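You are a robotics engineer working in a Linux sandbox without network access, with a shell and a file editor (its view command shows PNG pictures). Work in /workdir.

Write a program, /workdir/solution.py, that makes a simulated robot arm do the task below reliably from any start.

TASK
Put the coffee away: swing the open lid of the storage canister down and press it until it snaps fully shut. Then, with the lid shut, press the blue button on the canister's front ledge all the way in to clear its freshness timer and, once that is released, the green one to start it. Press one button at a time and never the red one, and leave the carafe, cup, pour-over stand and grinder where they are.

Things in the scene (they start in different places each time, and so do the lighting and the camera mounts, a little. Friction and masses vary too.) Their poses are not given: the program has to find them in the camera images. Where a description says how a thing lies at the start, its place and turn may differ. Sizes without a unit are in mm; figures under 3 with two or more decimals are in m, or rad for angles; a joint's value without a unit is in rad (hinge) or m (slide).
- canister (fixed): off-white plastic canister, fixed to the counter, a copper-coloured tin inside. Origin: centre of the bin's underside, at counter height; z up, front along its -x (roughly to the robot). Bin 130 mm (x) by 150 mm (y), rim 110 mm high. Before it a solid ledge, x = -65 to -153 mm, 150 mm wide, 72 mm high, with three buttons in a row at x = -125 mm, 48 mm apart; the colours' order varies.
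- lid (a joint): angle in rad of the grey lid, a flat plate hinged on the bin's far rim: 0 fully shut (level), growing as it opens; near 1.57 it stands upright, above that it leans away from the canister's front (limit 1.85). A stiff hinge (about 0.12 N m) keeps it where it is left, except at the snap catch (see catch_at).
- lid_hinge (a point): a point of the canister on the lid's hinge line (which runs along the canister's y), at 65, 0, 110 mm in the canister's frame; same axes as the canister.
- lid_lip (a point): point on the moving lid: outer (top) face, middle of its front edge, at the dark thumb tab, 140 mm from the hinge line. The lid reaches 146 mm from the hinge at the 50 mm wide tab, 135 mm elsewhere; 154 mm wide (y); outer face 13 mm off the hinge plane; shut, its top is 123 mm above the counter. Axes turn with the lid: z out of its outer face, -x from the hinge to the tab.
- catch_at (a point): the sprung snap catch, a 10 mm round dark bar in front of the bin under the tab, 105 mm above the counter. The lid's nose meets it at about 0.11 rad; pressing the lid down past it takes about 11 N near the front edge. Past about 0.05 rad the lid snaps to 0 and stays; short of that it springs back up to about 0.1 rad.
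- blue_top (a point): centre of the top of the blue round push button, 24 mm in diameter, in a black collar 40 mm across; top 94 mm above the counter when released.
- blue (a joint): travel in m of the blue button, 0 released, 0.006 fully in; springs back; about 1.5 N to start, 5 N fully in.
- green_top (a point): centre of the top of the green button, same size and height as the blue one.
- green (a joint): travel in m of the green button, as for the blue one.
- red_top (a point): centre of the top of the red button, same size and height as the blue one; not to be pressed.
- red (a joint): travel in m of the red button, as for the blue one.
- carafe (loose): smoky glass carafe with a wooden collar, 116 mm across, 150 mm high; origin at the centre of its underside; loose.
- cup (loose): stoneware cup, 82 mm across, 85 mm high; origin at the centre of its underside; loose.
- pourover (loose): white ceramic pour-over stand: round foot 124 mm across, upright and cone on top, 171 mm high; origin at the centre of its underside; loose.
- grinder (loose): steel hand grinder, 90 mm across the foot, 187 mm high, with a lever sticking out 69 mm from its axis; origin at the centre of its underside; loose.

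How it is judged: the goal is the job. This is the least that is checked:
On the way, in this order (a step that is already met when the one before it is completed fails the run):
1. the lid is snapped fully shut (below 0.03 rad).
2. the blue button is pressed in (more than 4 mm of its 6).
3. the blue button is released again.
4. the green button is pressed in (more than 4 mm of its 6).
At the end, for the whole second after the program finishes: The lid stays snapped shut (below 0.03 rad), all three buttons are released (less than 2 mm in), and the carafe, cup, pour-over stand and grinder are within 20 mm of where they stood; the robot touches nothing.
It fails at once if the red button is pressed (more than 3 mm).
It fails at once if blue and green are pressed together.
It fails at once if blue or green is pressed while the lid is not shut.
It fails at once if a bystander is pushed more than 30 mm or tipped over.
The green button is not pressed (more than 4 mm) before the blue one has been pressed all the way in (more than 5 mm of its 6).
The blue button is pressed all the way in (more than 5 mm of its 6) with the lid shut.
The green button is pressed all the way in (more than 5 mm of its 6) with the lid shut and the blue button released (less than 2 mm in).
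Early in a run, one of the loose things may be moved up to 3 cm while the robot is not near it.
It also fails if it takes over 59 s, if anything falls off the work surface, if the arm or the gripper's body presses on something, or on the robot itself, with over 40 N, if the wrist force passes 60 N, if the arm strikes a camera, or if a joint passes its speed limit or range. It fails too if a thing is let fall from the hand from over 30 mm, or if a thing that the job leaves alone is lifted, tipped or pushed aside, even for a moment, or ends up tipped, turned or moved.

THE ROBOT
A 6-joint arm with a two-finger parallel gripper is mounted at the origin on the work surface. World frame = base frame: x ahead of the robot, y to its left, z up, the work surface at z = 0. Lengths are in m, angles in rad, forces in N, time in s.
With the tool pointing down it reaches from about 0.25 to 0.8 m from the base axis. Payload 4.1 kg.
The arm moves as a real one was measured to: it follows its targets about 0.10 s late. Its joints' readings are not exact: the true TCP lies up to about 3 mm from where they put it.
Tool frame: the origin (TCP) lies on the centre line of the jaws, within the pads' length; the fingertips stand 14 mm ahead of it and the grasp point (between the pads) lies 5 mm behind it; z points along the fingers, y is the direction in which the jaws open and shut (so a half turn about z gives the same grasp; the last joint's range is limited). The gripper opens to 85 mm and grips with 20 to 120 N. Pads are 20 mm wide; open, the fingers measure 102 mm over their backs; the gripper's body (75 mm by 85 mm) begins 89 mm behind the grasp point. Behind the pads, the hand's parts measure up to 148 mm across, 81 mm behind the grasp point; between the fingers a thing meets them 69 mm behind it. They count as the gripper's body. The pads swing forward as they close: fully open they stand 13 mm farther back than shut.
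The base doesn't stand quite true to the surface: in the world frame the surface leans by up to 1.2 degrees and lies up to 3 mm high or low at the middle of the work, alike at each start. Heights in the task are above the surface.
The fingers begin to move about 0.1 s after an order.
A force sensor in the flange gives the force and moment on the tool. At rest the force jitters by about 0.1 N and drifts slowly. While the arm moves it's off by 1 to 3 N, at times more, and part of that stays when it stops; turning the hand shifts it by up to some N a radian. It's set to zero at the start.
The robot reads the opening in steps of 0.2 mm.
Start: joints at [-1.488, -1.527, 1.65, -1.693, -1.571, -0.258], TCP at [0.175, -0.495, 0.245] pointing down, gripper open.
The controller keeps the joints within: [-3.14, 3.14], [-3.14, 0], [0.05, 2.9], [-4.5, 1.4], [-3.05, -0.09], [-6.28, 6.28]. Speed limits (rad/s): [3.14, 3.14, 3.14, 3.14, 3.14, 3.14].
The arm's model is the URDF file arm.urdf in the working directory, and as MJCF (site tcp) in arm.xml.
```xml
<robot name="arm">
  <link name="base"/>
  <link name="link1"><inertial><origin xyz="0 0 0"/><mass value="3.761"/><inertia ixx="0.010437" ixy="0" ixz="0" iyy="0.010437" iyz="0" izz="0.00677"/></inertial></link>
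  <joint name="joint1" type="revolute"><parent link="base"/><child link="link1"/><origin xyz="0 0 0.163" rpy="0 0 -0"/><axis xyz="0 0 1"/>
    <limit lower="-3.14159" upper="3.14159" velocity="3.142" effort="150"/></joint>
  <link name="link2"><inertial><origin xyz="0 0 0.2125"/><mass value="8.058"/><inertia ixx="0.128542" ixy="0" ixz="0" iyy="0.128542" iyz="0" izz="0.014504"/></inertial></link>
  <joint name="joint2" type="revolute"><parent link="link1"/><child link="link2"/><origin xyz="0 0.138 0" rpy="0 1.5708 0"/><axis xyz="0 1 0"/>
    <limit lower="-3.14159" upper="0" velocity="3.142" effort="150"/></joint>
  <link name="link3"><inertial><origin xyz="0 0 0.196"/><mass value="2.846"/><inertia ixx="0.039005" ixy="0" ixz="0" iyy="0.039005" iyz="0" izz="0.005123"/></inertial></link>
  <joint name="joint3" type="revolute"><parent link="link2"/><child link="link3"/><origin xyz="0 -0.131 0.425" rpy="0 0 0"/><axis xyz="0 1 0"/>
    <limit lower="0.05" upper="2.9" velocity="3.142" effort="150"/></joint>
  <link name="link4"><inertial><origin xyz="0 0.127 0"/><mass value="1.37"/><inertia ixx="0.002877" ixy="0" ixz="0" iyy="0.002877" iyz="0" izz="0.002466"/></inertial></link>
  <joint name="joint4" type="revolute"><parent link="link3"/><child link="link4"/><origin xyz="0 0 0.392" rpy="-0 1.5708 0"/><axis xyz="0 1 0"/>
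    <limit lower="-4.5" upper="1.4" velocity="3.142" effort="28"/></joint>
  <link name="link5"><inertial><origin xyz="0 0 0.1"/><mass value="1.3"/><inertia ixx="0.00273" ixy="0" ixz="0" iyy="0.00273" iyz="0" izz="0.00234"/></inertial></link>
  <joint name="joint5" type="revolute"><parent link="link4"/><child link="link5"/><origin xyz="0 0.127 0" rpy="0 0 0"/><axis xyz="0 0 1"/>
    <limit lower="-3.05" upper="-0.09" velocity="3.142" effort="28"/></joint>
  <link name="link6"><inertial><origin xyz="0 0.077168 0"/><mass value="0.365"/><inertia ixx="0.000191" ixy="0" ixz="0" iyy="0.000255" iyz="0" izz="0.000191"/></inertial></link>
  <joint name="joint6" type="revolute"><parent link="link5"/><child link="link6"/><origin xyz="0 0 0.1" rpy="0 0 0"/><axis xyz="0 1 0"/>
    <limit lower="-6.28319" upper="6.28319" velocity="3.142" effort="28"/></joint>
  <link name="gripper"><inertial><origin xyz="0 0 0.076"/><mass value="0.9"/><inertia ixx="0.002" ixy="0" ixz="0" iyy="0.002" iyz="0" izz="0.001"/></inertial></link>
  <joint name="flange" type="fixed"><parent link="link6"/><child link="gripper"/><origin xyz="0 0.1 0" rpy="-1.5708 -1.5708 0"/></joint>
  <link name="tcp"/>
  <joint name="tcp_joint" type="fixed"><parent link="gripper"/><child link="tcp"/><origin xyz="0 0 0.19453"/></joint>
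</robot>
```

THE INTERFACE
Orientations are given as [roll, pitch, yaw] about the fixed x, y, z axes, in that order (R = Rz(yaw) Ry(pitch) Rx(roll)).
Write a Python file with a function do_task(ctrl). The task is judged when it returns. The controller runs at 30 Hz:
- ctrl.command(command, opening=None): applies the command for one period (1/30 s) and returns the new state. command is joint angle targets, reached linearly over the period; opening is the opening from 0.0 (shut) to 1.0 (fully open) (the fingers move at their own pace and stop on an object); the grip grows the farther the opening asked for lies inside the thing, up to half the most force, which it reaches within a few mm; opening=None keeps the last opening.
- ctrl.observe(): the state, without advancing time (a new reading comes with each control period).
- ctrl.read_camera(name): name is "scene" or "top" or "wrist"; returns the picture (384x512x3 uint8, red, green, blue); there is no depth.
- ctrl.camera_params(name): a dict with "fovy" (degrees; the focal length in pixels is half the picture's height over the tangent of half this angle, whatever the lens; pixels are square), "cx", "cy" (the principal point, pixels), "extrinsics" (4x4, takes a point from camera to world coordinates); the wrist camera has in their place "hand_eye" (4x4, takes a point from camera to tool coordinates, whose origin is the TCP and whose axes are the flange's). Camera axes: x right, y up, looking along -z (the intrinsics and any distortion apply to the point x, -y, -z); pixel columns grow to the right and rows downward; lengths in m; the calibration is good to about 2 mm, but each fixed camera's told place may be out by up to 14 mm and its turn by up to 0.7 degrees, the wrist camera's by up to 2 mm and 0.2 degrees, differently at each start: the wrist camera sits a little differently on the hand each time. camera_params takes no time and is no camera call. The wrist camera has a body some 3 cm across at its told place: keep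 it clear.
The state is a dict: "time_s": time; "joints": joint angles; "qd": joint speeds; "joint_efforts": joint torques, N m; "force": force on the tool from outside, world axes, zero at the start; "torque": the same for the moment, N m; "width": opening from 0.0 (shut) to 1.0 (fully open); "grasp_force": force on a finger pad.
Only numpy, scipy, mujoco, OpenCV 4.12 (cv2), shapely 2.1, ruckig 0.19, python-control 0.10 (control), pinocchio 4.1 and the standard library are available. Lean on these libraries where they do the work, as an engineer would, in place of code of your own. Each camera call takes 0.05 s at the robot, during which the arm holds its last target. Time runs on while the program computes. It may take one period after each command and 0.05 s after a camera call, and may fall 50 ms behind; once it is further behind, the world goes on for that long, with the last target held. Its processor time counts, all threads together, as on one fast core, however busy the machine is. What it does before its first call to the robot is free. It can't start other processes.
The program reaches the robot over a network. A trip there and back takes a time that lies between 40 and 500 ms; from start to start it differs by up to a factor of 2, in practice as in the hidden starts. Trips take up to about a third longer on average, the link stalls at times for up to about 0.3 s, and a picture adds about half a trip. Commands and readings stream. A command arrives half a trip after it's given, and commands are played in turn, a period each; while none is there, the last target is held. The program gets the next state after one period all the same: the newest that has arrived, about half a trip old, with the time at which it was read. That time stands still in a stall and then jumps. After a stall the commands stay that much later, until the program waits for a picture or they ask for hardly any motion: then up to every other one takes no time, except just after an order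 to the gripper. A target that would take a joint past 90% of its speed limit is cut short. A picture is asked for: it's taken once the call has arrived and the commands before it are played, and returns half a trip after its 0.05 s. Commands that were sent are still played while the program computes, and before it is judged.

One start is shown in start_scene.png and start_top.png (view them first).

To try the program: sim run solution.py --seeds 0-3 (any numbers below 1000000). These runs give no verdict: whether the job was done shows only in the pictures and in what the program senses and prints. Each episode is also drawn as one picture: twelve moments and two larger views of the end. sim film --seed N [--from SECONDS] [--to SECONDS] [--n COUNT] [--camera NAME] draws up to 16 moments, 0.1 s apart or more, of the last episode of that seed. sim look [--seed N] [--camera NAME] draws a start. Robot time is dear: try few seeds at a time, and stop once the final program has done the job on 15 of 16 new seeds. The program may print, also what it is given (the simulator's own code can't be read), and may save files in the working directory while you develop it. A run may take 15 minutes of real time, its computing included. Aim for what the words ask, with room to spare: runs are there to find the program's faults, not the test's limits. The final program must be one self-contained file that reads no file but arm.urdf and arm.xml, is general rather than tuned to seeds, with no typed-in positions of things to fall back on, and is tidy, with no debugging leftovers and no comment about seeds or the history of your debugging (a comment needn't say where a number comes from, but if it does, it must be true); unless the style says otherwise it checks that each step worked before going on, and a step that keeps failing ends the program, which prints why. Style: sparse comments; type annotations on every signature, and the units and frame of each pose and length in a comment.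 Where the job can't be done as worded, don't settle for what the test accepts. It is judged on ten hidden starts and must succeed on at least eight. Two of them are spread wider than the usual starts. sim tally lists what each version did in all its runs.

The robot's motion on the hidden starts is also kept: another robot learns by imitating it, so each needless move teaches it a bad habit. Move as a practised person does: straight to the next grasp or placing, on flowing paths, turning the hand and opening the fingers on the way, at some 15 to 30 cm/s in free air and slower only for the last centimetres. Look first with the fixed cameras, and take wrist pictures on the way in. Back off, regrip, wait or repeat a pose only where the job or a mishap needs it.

View /workdir/start_scene.png

View /workdir/start_top.png

```bash
cd /workdir; ls -la; cat arm.xml; sim --help; nproc; python -V
```

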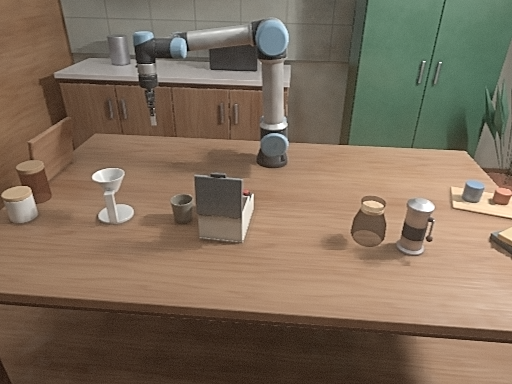

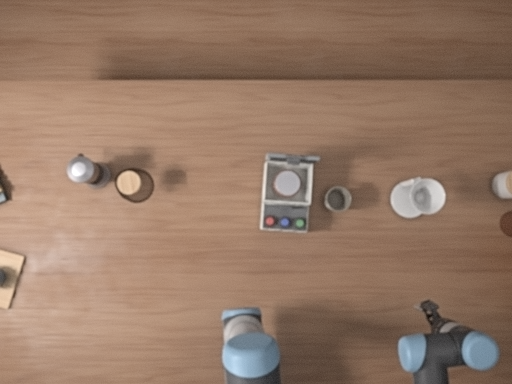

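```text
total 524
drwxr-xr-x  3 agent agent   4096 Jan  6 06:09 .
drwxr-xr-x 23 root  root    4096 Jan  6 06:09 ..
-rw-r--r--  1 agent agent   2854 Jan  1  1970 arm.urdf
-rw-r--r--  1 agent agent   1909 Jan  1  1970 arm.xml
drwxr-xr-x  2 agent agent   4096 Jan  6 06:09 pics
-rw-r--r--  1 agent agent 269736 Jan  1  1970 start_scene.png
-rw-r--r--  1 agent agent 242950 Jan  1  1970 start_top.png
<mujoco model="arm">
  <compiler angle="radian" eulerseq="XYZ"/>
  <worldbody>
    <body name="link1" pos="0 0 0.163" euler="0 0 -0">
      <joint name="joint1" axis="0 0 1" range="-3.14159 3.14159" armature="2.92"/>
      <inertial pos="0 0 0" mass="3.761" fullinertia="0.010437 0.010437 0.00677 0 0 0"/>
      <body name="link2" pos="0 0.138 0" euler="0 1.5708 0">
        <joint name="joint2" axis="0 1 0" range="-3.14159 0" armature="2.92"/>
        <inertial pos="0 0 0.2125" mass="8.058" fullinertia="0.128542 0.128542 0.014504 0 0 0"/>
        <body name="link3" pos="0 -0.131 0.425" euler="0 0 0">
          <joint name="joint3" axis="0 1 0" range="0.05 2.9" armature="2.59"/>
          <inertial pos="0 0 0.196" mass="2.846" fullinertia="0.039005 0.039005 0.005123 0 0 0"/>
          <body name="link4" pos="0 0 0.392" euler="-0 1.5708 0">
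            <joint name="joint4" axis="0 1 0" range="-4.5 1.4" armature="0.303"/>
            <inertial pos="0 0.127 0" mass="1.37" fullinertia="0.002877 0.002877 0.002466 0 0 0"/>
            <body name="link5" pos="0 0.127 0" euler="0 0 0">
              <joint name="joint5" axis="0 0 1" range="-3.05 -0.09" armature="0.298"/>
              <inertial pos="0 0 0.1" mass="1.3" fullinertia="0.00273 0.00273 0.00234 0 0 0"/>
              <body name="link6" pos="0 0 0.1" euler="0 0 0">
                <joint name="joint6" axis="0 1 0" range="-6.28319 6.28319" armature="0.292"/>
                <inertial pos="0 0.077168 0" mass="0.365" fullinertia="0.000191 0.000255 0.000191 0 0 0"/>
                <body name="gripper" pos="0 0.1 0" euler="-1.5708 -1.5708 0">
                  <inertial pos="0 0 0.076" mass="0.9" diaginertia="0.002 0.002 0.001"/>
                  <site name="tcp" pos="0 0 0.19453"/>
                </body>
              </body>
            </body>
          </body>
        </body>
      </body>
    </body>
  </worldbody>
</mujoco>usage: sim [-h] {run,look,film,tally} ...

positional arguments:
  {run,look,film,tally}

options:
  -h, --help            show this help message and exit
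4
Python 3.13.15
```

```bash
cd /workdir; for c in run look film tally; do sim $c --help; done; ls pics; sim look --seed 1; sim look --seed 1 --camera wrist; ls pics
```

```text
usage: sim run [-h] [--seeds SEEDS] [--film] program

positional arguments:
  program

options:
  -h, --help     show this help message and exit
  --seeds SEEDS
  --film
usage: sim look [-h] [--seed SEED] [--camera CAMERA]

options:
  -h, --help       show this help message and exit
  --seed SEED
  --camera CAMERA
usage: sim film [-h] [--seed SEED] [--from START] [--to STOP] [--n N]
                [--camera CAMERA]

options:
  -h, --help       show this help message and exit
  --seed SEED
  --from START
  --to STOP
  --n N
  --camera CAMERA
usage: sim tally [-h] [program]

positional arguments:
  program

options:
  -h, --help  show this help message and exit
picture: /workdir/pics/look_1.png
picture: /workdir/pics/look_2.png
look_1.png
look_2.png
```

View /workdir/pics/look_1.png

View /workdir/pics/look_2.png

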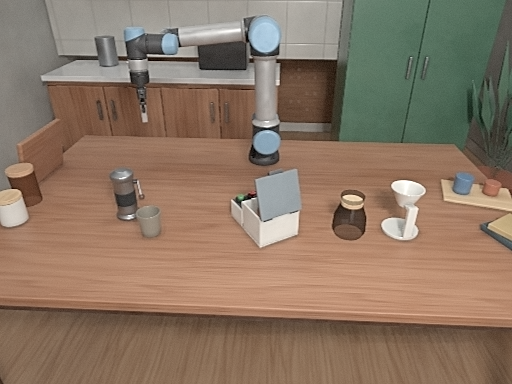

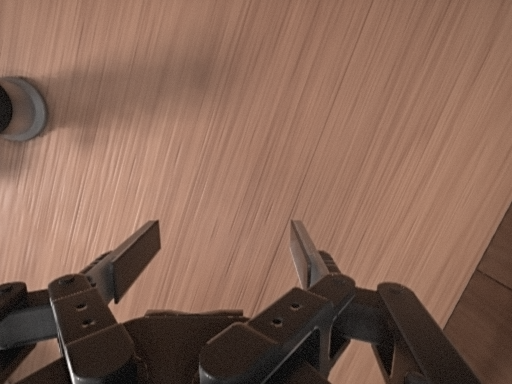

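```bash
cd /workdir; mkdir -p dev/looks; for s in $(seq 0 15); do for c in top scene; do p=$(sim look --seed $s --camera $c | awk '{print $2}'); mv $p dev/looks/${c}_$s.png; done; done
python -c "
import cv2,numpy as np
for c in ['top','scene']:
    ims=[cv2.imread(f'dev/looks/{c}_{s}.png') for s in range(16)]
    print(ims[0].shape)
    cv2.imwrite(f'dev/{c}_all.png',np.vstack([np.hstack(ims[i*4:i*4+4]) for i in range(4)]))
"
```

View /workdir/dev/top_all.png

View /workdir/dev/scene_all.png

```text
(384, 512, 3)
(384, 512, 3)
```

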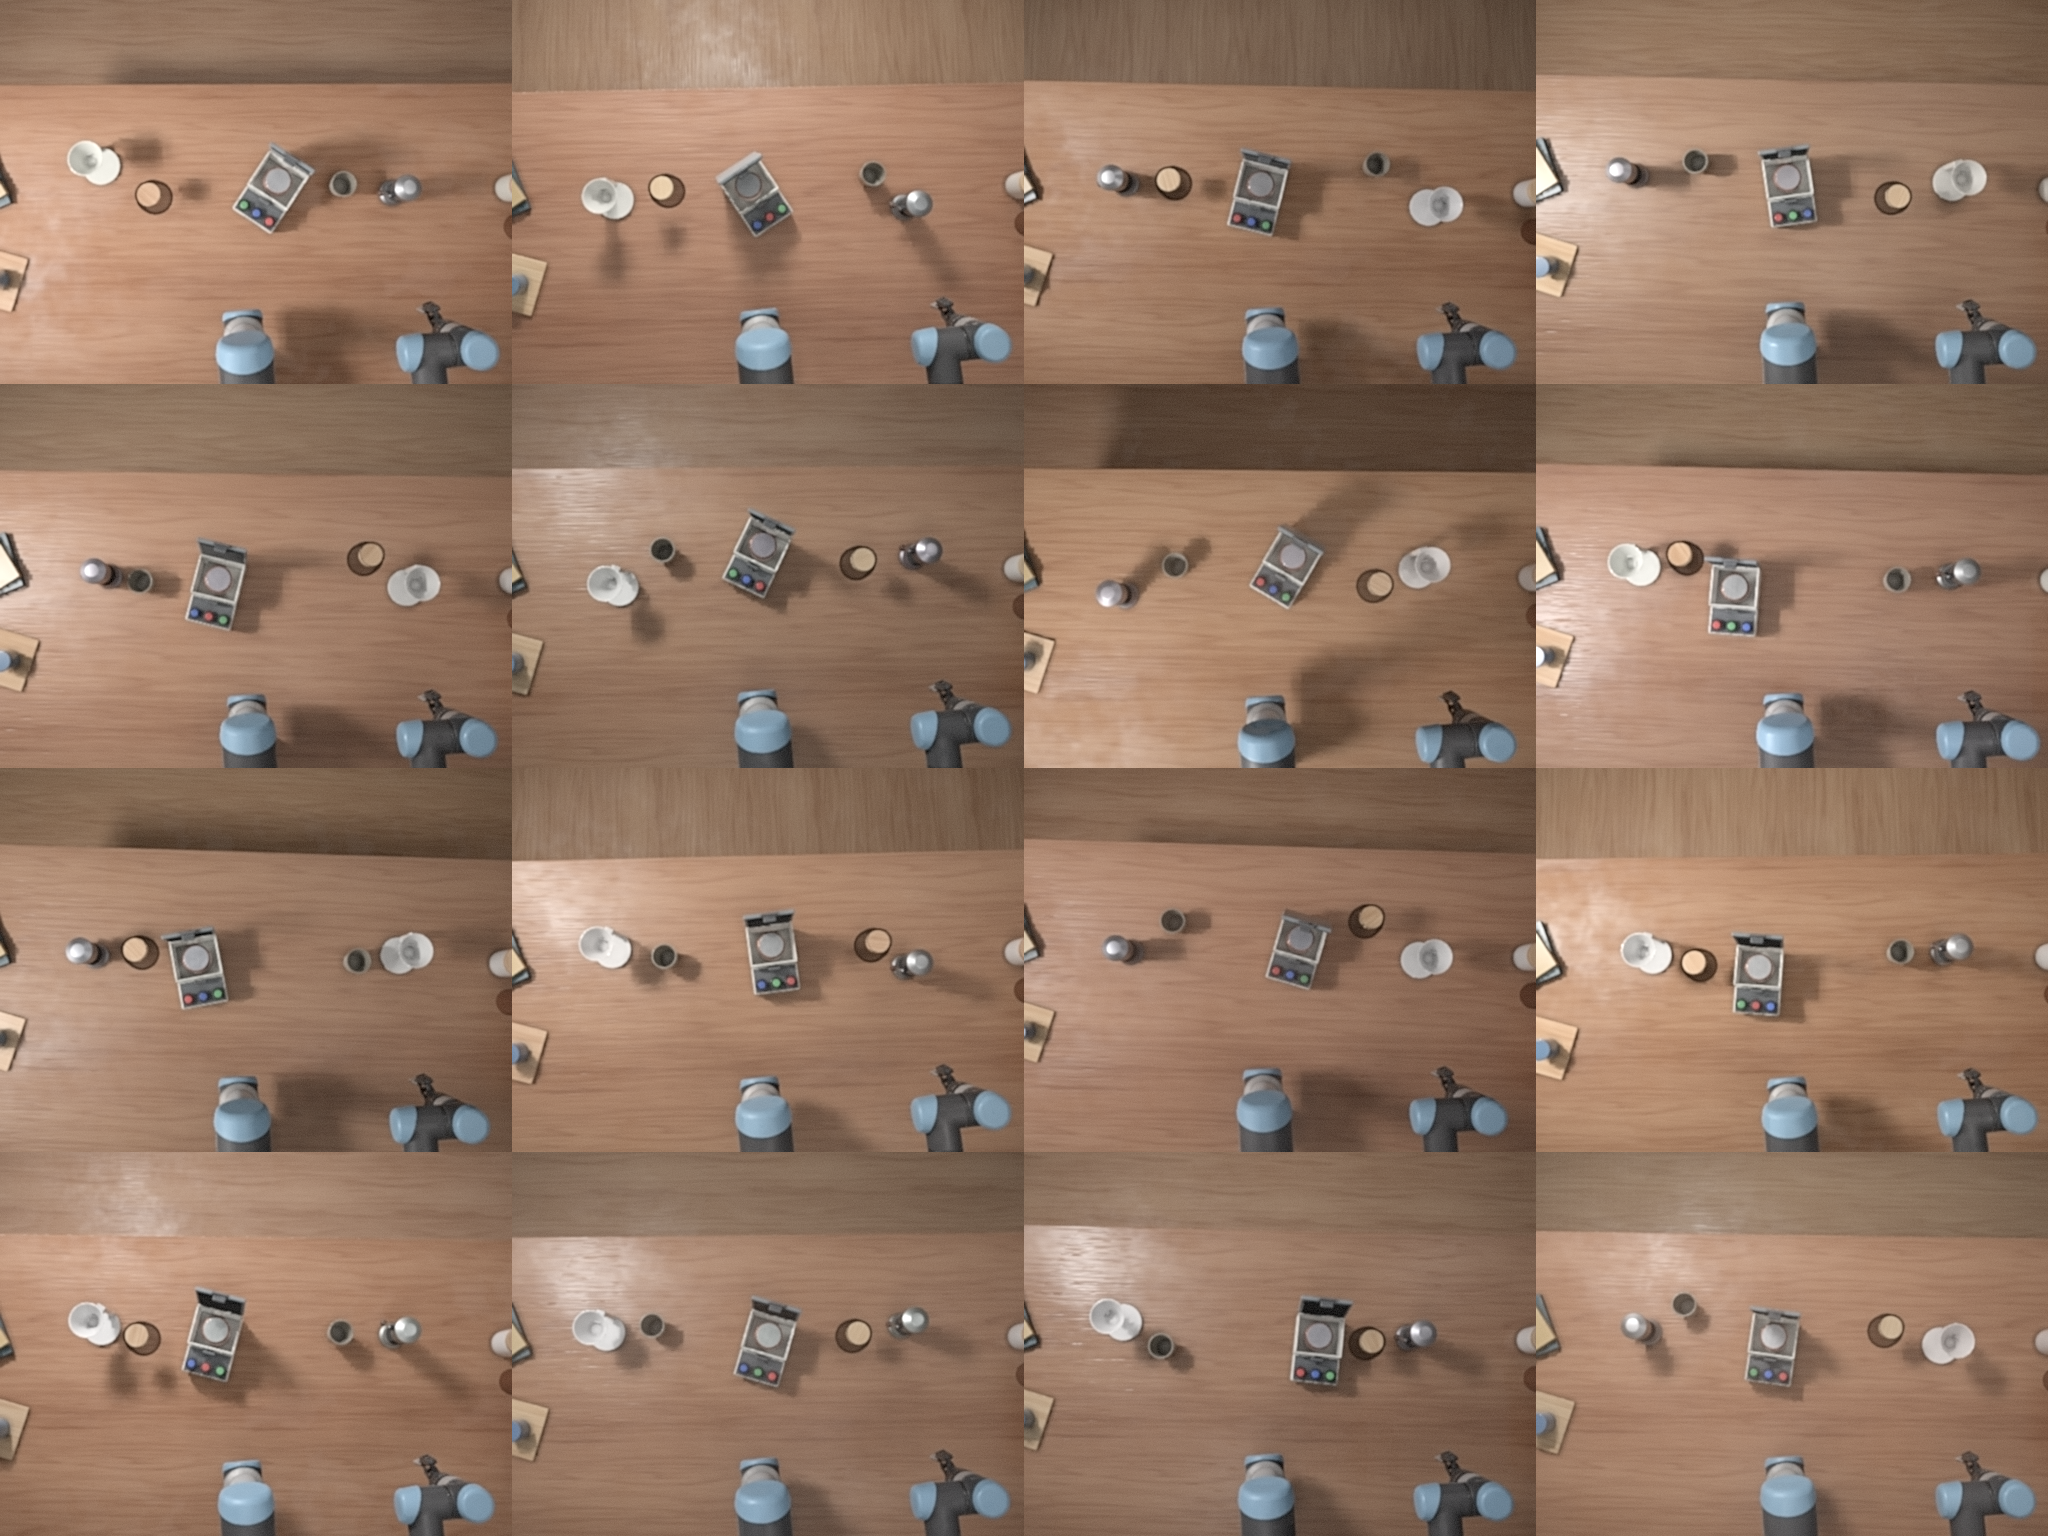

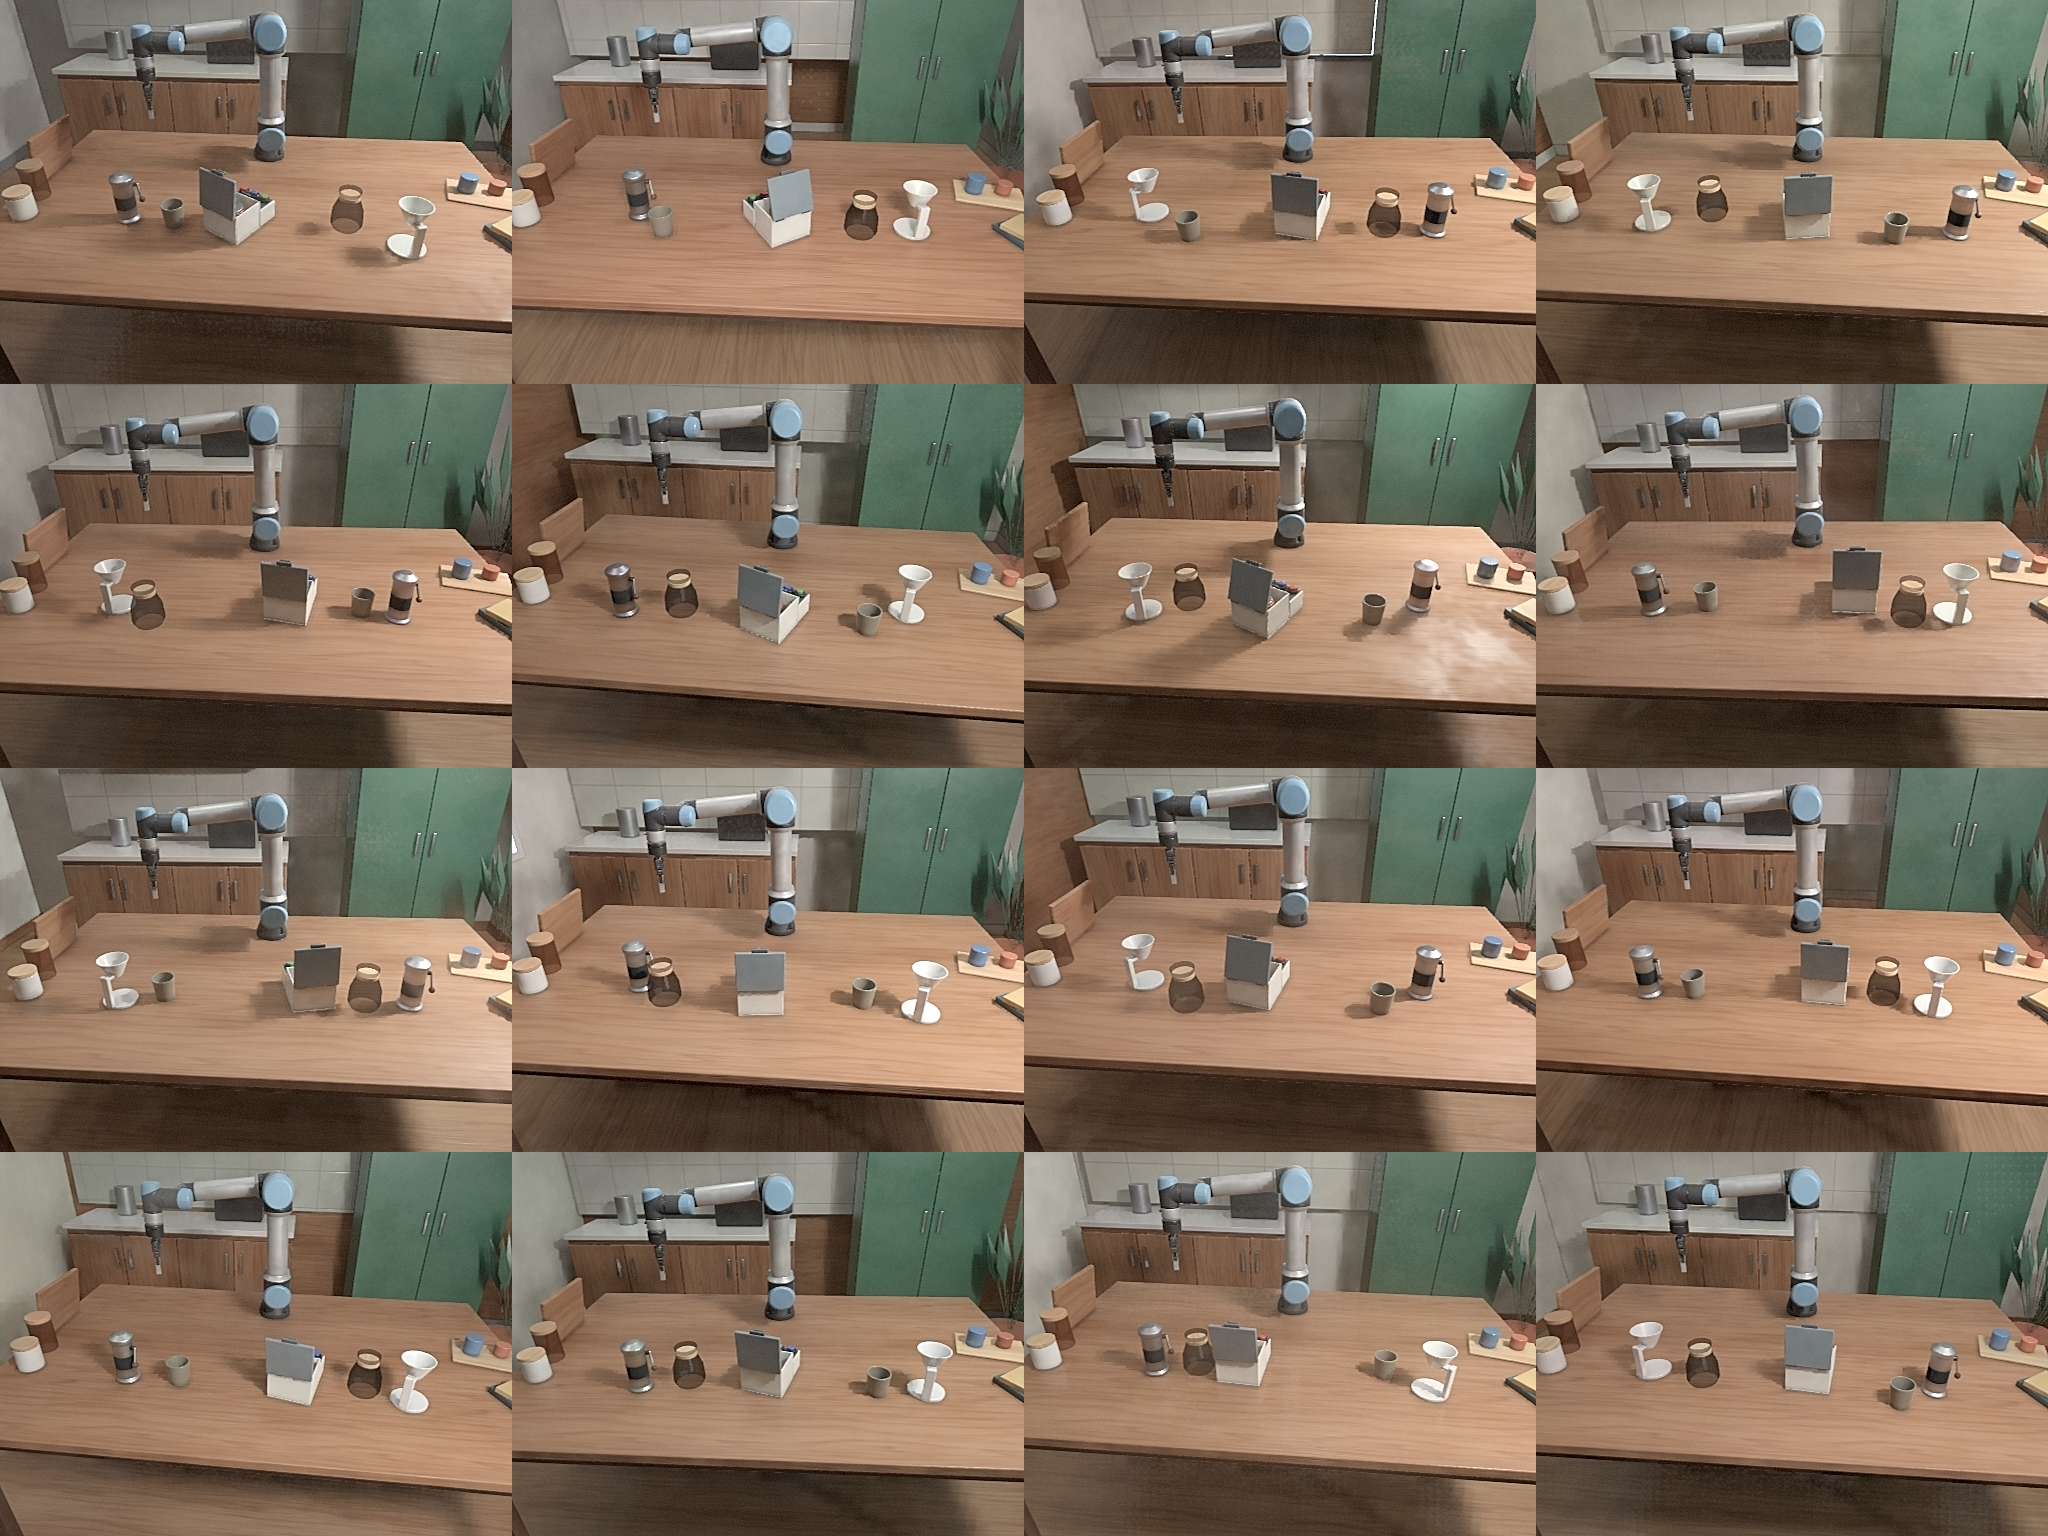

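```bash
cd /workdir; cat > dev/probe.py <<'E'
import numpy as np, pickle, time
def do_task(ctrl):
    np.set_printoptions(precision=4,suppress=True)
    d={}
    print(ctrl.observe())
    for c in ['top','scene','wrist']:
        d[c]=(ctrl.read_camera(c),ctrl.camera_params(c)); print(c,d[c][1],ctrl.observe()['time_s'])
    q=np.array(ctrl.observe()['joints'])
    for i in range(40):
        s=ctrl.command(q,0.0)
        if i%4==0: print(s['time_s'],s['width'],s['force'])
    d['wrist2']=ctrl.read_camera('wrist')
    pickle.dump(d,open('dev/probe.pkl','wb'))
E
time sim run dev/probe.py --seeds 0; ls dev pics
```

```text
seed 0: ran (3.5 s)
  peaks (forces smoothed over 0.04 s; joint_speed as a share of its limit): {'wrist_N': 0.19, 'joint_speed': 0.0}
  printed:
    {'time_s': 0.0, 'joints': array([-1.4881, -1.5271,  1.6496, -1.6932, -1.5708, -0.2581]), 'qd': array([ 0.0016, -0.0007, -0.0034, -0.0016, -0.0029, -0.0004]), 'joint_efforts': array([ -0.4583, -24.2328, -23.0455,  -2.5586,  -0.0192,   0.002 ]), 'force': array([0., 0., 0.]), 'torque': array([-0.    , -0.0007,  0.0004]), 'grasp_force': 0.0, 'width': 1.0001405152224825}
    top {'fovy': 43.38886237132373, 'cx': 251.28949004960785, 'cy': 186.79729061608833, 'extrinsics': array([[-0.013 ,  0.994 , -0.1087,  0.4177],
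           [-0.9998, -0.0147, -0.0149, -0.0329],
           [-0.0164,  0.1085,  0.994 ,  1.631 ],
           [ 0.    ,  0.    ,  0.    ,  1.    ]])} 0.15
    scene {'fovy': 52.78544140596302, 'cx': 260.9706655281201, 'cy': 188.67963120318672, 'extrinsics': array([[-0.073 , -0.5111,  0.8564,  1.6946],
           [ 0.9969, -0.0618,  0.048 ,  0.0706],
           [ 0.0284,  0.8573,  0.5141,  0.8464],
           [ 0.    ,  0.    ,  0.    ,  1.    ]])} 0.3667
    wrist {'fovy': 68.5607426310521, 'cx': 253.57972236413687, 'cy': 193.8802274590004, 'hand_eye': array([[ 0.0006,  0.9752,  0.2214,  0.0664],
           [ 1.    , -0.0005, -0.0004,  0.0172],
           [-0.0003,  0.2214, -0.9752, -0.175 ],
           [ 0.    ,  0.    ,  0.    ,  1.    ]])} 0.5917
    0.625 1.0001405152224825 [-0.1541  0.0265 -0.073 ]
    0.7167 1.0001405152224825 [0.0274 0.1153 0.1218]
    0.8917 0.8436299765807962 [ 0.213  -0.1668  0.0664]
    1.025 0.608864168618267 [ 0.5304  0.1114 -0.4416]
    1.1417 0.4046370023419204 [ 0.0744 -0.0325 -0.1427]
    1.2917 0.14124121779859483 [ 0.128  -0.2161 -0.0744]
    1.4083 0.0 [0.5024 0.1105 0.093 ]
    1.5583 0.0 [-0.1237 -0.1728 -0.241 ]
    1.675 0.0 [-0.1441 -0.0726  0.145 ]
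    1.825 0.0 [ 0.1091 -0.0525  0.2342]
seed 0 drawn, picture: /workdir/pics/film_1_0.png
1 run
dev:
looks
probe.pkl
probe.py
scene_all.png
top_all.png

pics:
film_1_0.png
look_1.png
look_2.png

real	0m8.152s
user	0m0.047s
sys	0m0.019s
```

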